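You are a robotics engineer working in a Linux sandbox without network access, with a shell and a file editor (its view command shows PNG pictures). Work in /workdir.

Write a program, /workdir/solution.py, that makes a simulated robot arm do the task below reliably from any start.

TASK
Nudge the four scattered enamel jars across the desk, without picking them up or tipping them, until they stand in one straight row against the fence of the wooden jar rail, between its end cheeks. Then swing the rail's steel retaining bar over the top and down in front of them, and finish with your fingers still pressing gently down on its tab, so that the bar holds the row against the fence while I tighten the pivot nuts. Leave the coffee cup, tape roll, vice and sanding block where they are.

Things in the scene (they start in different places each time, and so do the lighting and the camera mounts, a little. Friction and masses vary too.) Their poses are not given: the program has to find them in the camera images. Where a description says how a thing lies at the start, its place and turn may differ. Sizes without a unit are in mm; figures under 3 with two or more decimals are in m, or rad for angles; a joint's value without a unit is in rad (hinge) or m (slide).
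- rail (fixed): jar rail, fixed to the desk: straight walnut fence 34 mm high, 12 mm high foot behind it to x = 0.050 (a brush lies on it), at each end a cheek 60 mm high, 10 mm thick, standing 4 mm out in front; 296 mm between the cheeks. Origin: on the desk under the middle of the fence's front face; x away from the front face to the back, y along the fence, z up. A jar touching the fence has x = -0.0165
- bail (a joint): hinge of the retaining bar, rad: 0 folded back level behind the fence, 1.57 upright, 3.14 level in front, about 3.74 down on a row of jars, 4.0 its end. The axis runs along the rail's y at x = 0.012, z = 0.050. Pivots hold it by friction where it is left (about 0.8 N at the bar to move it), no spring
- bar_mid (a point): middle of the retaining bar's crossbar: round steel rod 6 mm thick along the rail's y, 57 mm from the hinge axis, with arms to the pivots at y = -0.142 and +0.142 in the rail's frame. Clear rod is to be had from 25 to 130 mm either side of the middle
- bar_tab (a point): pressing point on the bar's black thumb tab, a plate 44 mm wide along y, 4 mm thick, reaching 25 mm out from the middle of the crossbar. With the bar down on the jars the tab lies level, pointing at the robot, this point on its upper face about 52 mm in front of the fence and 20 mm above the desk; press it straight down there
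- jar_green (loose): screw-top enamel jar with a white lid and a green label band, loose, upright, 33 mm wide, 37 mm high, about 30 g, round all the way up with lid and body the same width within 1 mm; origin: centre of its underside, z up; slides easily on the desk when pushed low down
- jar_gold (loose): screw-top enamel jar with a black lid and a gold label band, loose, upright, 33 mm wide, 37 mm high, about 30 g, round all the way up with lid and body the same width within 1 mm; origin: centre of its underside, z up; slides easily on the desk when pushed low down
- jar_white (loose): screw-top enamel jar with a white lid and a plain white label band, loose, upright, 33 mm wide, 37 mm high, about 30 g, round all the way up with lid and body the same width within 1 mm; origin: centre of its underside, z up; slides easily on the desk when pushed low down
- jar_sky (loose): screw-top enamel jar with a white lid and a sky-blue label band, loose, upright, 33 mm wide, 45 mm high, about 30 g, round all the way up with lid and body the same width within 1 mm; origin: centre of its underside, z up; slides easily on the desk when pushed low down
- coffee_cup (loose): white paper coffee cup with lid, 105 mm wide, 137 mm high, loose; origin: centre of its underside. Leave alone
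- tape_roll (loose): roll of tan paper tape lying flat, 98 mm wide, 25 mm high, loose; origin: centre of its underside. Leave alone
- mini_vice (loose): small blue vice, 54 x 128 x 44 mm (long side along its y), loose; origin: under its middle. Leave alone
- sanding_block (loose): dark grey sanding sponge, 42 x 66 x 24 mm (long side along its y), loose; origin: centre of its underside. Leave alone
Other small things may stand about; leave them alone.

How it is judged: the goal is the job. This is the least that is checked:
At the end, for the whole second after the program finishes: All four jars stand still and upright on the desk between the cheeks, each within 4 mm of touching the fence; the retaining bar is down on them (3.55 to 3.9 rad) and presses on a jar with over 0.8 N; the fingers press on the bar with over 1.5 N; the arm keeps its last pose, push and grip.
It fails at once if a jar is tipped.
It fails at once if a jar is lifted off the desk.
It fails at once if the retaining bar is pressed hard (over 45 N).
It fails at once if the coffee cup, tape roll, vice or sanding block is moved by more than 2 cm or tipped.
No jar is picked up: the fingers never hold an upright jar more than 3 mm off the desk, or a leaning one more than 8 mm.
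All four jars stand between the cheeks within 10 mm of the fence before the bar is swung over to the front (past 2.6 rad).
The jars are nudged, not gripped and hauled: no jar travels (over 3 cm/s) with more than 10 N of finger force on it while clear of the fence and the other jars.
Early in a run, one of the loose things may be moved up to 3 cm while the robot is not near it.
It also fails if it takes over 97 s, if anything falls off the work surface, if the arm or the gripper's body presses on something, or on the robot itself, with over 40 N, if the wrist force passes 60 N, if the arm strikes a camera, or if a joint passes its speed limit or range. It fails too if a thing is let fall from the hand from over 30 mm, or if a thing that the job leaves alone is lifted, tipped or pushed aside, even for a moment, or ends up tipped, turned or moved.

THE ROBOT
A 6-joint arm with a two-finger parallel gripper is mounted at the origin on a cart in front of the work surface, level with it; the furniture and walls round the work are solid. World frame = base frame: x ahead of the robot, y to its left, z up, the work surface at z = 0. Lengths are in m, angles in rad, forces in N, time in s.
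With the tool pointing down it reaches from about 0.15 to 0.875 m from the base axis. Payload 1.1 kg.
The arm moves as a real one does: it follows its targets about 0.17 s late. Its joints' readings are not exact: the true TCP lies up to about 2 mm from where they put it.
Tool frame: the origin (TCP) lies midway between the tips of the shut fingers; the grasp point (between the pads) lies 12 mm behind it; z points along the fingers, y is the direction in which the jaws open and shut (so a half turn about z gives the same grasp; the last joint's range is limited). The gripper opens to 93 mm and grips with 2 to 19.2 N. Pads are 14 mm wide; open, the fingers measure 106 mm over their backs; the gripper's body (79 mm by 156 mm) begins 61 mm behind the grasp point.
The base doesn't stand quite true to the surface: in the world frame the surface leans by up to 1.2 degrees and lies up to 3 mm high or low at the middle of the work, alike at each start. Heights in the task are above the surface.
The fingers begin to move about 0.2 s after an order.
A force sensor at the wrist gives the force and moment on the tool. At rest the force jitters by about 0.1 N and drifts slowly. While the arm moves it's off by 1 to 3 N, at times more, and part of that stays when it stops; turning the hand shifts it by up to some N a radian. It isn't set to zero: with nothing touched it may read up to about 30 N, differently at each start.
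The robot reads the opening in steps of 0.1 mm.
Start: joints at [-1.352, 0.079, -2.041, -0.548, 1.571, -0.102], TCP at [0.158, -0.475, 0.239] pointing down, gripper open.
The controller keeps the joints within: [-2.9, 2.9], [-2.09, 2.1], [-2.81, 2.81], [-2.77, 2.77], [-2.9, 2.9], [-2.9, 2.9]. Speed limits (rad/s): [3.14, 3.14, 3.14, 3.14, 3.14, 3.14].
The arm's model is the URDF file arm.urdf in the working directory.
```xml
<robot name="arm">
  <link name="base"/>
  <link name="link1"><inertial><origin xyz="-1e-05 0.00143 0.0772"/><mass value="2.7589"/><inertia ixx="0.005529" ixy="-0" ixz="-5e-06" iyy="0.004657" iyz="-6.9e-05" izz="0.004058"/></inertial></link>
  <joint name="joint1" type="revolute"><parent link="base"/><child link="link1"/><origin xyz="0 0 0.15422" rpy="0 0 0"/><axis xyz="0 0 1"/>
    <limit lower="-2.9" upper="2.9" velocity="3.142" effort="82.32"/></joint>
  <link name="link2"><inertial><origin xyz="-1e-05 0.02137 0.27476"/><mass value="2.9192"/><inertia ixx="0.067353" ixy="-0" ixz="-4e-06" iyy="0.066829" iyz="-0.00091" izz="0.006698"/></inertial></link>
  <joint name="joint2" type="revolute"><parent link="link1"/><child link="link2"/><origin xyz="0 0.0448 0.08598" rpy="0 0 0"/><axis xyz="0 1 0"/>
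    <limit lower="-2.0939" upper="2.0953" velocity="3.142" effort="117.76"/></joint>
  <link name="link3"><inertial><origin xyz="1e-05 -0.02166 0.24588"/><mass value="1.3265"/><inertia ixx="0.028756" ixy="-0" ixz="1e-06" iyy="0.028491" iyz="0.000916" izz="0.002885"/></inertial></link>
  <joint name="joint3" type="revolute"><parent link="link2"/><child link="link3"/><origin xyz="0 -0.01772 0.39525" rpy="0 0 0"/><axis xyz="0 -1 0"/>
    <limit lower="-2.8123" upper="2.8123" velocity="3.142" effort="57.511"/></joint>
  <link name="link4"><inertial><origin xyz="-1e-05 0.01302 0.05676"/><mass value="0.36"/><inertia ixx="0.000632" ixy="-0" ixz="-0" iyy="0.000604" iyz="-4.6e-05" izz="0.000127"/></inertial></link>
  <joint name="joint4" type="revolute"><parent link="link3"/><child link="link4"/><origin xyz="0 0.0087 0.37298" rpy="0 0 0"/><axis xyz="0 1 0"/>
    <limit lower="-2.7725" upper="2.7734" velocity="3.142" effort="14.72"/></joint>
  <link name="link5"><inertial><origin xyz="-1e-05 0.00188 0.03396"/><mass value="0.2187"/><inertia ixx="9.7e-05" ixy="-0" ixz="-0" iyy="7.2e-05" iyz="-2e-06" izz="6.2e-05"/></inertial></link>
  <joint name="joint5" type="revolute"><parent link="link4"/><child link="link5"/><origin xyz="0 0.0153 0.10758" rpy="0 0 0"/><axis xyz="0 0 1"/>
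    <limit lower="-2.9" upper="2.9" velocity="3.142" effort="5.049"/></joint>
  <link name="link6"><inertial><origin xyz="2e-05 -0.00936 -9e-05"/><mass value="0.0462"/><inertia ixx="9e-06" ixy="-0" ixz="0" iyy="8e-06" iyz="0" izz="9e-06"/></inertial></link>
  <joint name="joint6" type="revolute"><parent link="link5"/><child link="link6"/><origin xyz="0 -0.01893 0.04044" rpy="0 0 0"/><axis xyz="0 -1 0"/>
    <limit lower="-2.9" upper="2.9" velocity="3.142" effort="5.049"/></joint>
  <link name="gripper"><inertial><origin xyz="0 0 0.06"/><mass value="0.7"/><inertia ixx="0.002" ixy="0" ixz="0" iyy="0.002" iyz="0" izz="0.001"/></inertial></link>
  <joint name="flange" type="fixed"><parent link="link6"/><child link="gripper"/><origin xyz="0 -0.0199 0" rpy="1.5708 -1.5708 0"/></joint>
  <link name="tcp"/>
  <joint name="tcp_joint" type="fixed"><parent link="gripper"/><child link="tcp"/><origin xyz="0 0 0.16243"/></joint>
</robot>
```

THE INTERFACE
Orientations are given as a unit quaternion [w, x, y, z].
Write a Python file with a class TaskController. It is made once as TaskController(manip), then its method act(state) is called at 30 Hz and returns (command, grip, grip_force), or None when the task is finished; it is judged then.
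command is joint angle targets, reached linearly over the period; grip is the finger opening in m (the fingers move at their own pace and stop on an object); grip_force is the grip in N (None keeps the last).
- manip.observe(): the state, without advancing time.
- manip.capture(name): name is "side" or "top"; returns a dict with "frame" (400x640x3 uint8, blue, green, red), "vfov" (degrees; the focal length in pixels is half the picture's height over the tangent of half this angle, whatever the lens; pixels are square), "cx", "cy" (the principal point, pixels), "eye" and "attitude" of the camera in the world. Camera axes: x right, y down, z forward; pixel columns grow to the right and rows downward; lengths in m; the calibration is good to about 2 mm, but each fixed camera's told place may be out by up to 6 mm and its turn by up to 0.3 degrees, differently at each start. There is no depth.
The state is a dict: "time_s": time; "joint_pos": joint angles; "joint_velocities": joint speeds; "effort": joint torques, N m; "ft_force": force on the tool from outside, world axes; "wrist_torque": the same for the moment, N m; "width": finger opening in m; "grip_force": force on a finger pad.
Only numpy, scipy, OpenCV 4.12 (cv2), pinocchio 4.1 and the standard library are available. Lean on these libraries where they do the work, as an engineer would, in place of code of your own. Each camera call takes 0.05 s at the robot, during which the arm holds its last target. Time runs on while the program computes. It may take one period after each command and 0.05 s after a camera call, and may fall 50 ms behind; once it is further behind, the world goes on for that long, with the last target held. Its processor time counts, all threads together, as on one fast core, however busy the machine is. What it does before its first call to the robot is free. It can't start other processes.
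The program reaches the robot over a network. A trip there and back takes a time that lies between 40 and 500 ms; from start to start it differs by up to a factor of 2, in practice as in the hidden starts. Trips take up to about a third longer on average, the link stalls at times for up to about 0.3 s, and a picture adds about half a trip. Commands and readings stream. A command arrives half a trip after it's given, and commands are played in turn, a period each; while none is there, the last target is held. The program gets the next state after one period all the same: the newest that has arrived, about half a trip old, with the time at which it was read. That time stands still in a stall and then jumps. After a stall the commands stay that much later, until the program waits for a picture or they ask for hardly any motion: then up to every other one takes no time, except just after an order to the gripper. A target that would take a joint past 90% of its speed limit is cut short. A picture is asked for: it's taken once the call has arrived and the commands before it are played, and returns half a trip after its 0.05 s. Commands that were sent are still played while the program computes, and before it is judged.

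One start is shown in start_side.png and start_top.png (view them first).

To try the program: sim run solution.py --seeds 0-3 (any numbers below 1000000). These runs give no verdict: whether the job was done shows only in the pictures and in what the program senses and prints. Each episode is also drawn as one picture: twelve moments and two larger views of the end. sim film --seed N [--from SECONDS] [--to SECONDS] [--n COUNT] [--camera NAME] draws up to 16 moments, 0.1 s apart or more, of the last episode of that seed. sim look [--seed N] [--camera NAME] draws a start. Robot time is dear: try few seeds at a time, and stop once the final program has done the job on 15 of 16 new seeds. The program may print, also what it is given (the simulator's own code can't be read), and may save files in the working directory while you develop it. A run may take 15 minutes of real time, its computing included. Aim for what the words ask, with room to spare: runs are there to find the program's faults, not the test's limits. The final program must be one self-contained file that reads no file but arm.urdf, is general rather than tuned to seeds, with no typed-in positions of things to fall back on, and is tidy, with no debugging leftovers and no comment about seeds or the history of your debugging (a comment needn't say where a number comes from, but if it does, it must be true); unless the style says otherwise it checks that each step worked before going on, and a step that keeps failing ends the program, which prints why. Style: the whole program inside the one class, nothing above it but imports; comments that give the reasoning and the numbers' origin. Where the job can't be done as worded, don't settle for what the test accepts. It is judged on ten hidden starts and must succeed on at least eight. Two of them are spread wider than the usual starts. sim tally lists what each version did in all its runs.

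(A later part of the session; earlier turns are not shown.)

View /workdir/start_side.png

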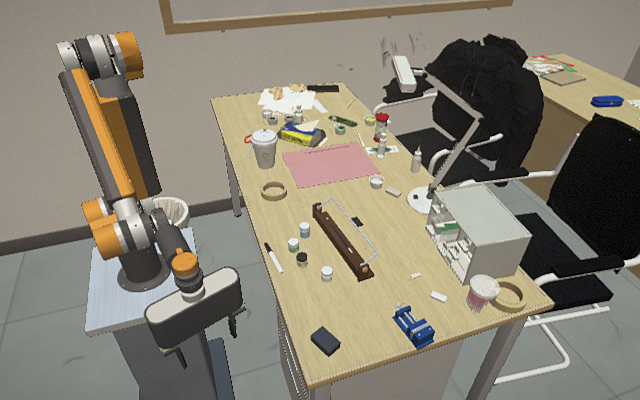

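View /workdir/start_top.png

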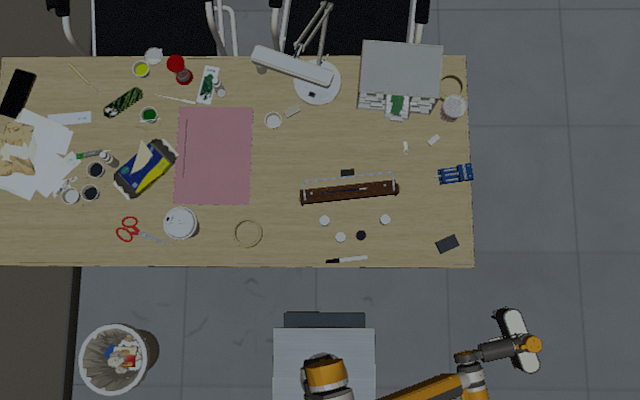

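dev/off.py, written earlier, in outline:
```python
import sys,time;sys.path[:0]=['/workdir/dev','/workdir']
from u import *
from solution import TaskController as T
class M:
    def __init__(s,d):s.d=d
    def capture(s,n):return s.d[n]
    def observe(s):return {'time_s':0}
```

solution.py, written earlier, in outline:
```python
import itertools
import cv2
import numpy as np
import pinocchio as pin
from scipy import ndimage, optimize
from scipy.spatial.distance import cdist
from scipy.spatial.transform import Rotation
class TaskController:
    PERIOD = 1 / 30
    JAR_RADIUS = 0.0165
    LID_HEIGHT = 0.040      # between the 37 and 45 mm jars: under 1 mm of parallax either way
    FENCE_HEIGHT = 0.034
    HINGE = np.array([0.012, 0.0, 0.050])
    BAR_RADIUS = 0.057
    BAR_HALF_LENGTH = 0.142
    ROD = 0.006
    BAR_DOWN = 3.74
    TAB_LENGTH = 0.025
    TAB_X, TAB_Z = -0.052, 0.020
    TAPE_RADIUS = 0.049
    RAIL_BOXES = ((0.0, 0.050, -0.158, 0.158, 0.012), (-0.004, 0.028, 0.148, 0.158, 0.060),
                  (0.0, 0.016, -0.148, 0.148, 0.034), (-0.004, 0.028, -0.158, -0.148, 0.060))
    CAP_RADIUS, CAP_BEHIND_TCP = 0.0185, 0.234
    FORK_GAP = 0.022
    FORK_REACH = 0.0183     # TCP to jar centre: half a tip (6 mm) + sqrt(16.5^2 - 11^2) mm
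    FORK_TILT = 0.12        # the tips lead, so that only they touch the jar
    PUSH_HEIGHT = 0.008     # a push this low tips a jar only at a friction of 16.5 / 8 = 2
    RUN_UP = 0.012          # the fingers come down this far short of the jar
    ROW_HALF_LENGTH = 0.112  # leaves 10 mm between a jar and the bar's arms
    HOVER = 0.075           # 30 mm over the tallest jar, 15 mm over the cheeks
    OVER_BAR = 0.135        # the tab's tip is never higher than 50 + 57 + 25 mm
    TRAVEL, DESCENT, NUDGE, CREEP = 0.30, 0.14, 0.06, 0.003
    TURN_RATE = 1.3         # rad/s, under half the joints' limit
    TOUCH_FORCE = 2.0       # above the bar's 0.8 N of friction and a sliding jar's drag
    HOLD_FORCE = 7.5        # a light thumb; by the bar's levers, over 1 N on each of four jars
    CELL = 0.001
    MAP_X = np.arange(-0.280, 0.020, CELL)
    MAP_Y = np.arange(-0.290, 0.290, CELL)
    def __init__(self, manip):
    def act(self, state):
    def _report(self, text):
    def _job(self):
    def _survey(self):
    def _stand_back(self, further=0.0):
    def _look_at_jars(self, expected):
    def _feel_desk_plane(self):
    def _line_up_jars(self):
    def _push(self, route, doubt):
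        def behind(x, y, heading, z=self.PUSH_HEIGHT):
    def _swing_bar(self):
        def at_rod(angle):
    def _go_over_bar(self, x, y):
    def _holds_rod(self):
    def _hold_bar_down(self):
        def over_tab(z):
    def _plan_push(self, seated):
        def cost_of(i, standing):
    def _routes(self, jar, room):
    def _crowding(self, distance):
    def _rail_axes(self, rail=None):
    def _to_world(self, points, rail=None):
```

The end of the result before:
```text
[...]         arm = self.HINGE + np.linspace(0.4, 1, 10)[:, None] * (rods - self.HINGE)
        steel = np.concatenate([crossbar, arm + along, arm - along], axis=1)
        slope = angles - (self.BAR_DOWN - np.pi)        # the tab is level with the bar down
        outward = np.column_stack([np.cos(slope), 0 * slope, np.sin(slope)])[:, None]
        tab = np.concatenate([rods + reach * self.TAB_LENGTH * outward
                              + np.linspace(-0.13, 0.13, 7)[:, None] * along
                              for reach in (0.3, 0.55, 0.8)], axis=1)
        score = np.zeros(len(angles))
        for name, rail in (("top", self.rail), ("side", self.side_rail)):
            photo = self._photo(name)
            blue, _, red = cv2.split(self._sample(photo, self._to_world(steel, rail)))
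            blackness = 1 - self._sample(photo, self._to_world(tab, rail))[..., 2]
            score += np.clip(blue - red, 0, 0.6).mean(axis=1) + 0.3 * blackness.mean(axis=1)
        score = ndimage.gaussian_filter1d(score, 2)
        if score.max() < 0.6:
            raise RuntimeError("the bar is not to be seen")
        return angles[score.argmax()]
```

```bash
cd /workdir; for s in $(seq 60 199); do for c in top; do p=$(sim look --seed $s --camera $c | awk '{print $2}'); mv $p dev/looks/${c}_$s.png; done; done
cat > dev/off7.py <<'E'
from off import *
import solution
from scipy import optimize
from scipy.spatial.distance import cdist
o=T._disc_score;R=[];caps=[];rails=[]
nrm=np.linalg.norm
for s in range(200):
    d={n:dict(G[0][n],frame=cv2.imread(f'/workdir/dev/looks/{n}_{s}.png')) for n in ('top',)}
    c=T(M(d));c.desk_height=.002;c.desk_lean=.018
    sc=[];c._disc_score=lambda im,r,gap=0:(sc.append(o(c,im,r,gap)),sc[-1].copy())[1]
    try:
        ph=c._photo('top');g=c._spot_rail(ph);N=[]
        np.linalg.norm=lambda *a,**k:(N.append(nrm(*a,**k)),N[-1])[1]
        c.rail=c._fit_rail(ph,g);np.linalg.norm=nrm;ratio=N[-2]/N[-1]
        assert c._find_jars(ph,abs(c.map[...,1])<.2);c._map_clutter(ph,np.ones_like(c.clutter))
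        idx=((c.jars-[c.MAP_X[0],c.MAP_Y[0]])/c.CELL).round().astype(int);v=[sc[k==3][tuple(i)] for k,i in enumerate(idx)]
        J=c.jars.copy();seated=np.zeros(4,bool);hs=[]
        for _ in range(4):
            r=c._plan_push(seated);j=r[0,:2]+c.RUN_UP*np.array([np.cos(r[0,2]),np.sin(r[0,2])]);i=nrm(c.jars-j,axis=1).argmin()
            hs.append(abs(r[:,2]).max());c.jars[i]=r[-1,:2];seated[i]=True
        span=np.arange(-.09,.09,.001);w=np.array([.158,-.474,.472])+c._grid(span,span,0.);col=c._sample(ph,w)
        S=o(c,np.clip((col[...,2]-col[...,0])/.6,0,1),c.CAP_RADIUS);i=np.unravel_index(S.argmax(),S.shape)
        caps.append((S.max(),s,col[max(i[0]-40,0):i[0]+40,max(i[1]-40,0):i[1]+40]));
        rails.append((ratio,s,overlay(c,ph,c.rail,None,J,Z=3)))
        R.append([ratio,min(v[:3]),v[3],S.max(),max(hs),*c.rail,J[:,0].min(),J[:,0].max(),abs(J[:,1]).max()])
    except (RuntimeError,AssertionError) as e: np.linalg.norm=nrm;print(s,'FAIL',e)
print(np.percentile(R,[0,1,5,50,95,99,100],axis=0))
caps.sort(key=lambda t:t[0]);rails.sort(key=lambda t:-t[0]);print([(round(float(a),2),b) for a,b,_ in caps[:8]],[(round(float(a),2),b) for a,b,_ in rails[:8]])
a=np.hstack([cv2.resize(np.clip(x*128,0,255).astype(np.uint8),(195,195)) for _,_,x in caps[:8]])
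cv2.imwrite('/tmp/a.png',np.vstack([a,np.hstack([x for _,_,x in rails[:4]]),np.hstack([x for _,_,x in rails[4:8]])]))
E
OMP_NUM_THREADS=1 python3 dev/off7.py
```

View /tmp/a.png

```text
[[ 0.166  0.744  0.584  0.696  0.     0.507 -0.195 -0.152 -0.126 -0.113  0.085]
 [ 0.173  0.777  0.752  0.726  0.     0.51  -0.174 -0.146 -0.125 -0.104  0.086]
 [ 0.184  0.813  0.792  0.795  0.     0.525 -0.151 -0.137 -0.123 -0.094  0.089]
 [ 0.22   0.841  0.825  0.828  0.     0.573 -0.052 -0.023 -0.114 -0.067  0.101]
 [ 0.247  0.878  0.849  0.84   0.108  0.621  0.044  0.082 -0.09  -0.059  0.108]
 [ 0.261  0.892  0.851  0.849  0.229  0.629  0.057  0.105 -0.083 -0.058  0.109]
 [ 0.286  0.894  0.854  0.851  0.264  0.636  0.062  0.11  -0.08  -0.057  0.111]]
[(0.7, 86), (0.72, 58), (0.73, 199), (0.73, 138), (0.75, 20), (0.76, 153), (0.76, 136), (0.78, 66)] [(0.29, 190), (0.28, 177), (0.26, 101), (0.26, 173), (0.25, 22), (0.25, 134), (0.25, 156), (0.25, 77)]
```

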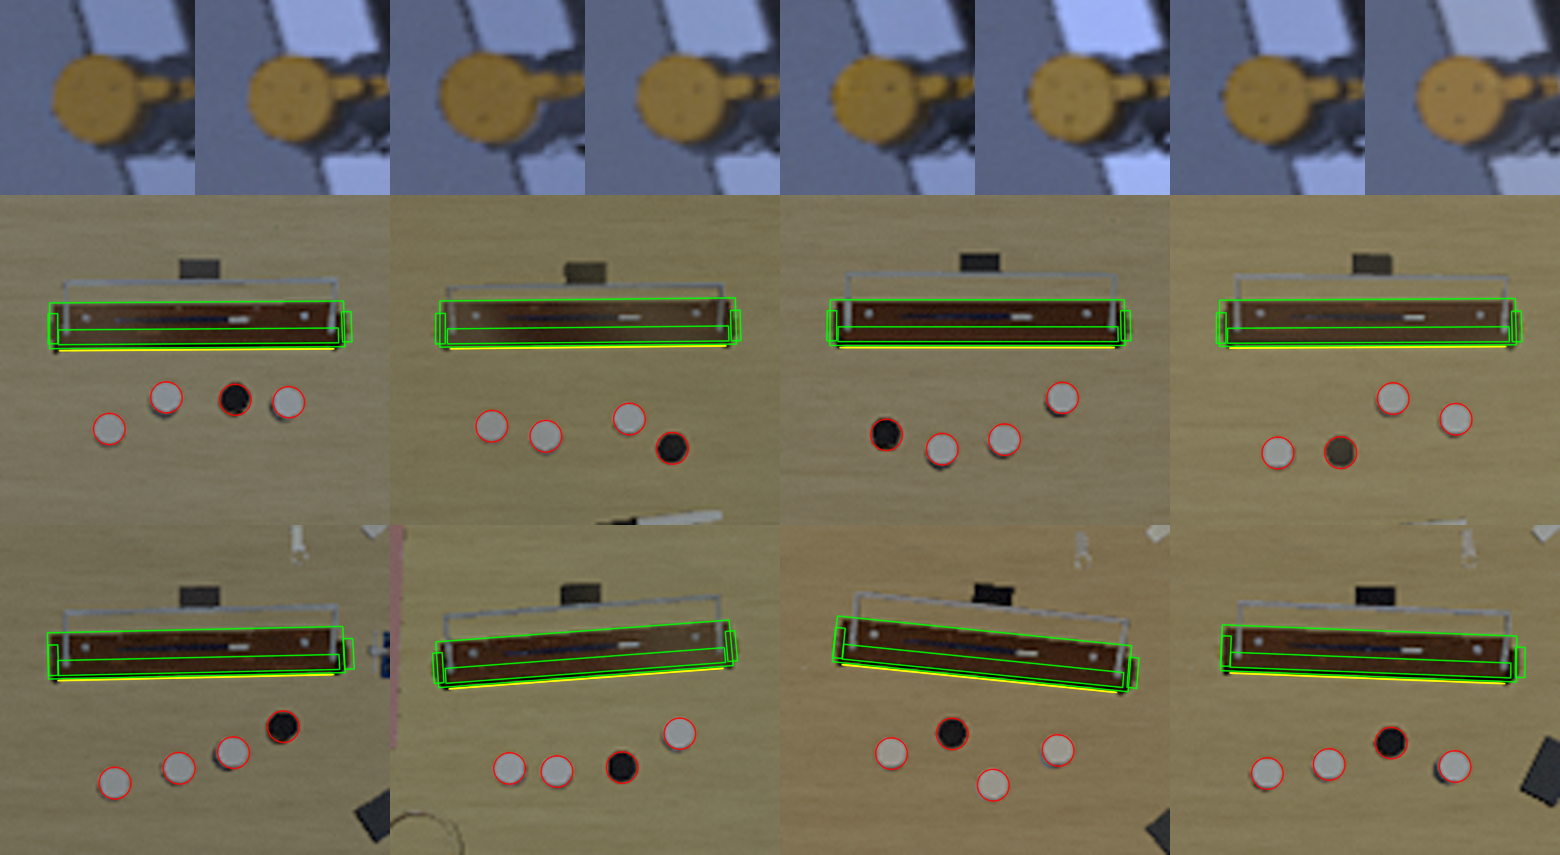

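```bash
cd /workdir; sed -i 's/        R.append(\[ratio/        if v[3]<.78 or min(v[:3])<.78: print("weak",s,np.array(v))\n        R.append([ratio/' dev/off7.py; OMP_NUM_THREADS=1 python3 dev/off7.py | grep weak
```

```text
weak 22 [0.845 0.836 0.831 0.776]
weak 71 [0.85  0.844 0.822 0.584]
weak 79 [0.867 0.857 0.835 0.611]
weak 122 [0.804 0.792 0.777 0.803]
weak 151 [0.806 0.797 0.773 0.801]
weak 173 [0.841 0.831 0.831 0.754]
weak 190 [0.823 0.813 0.744 0.796]
```

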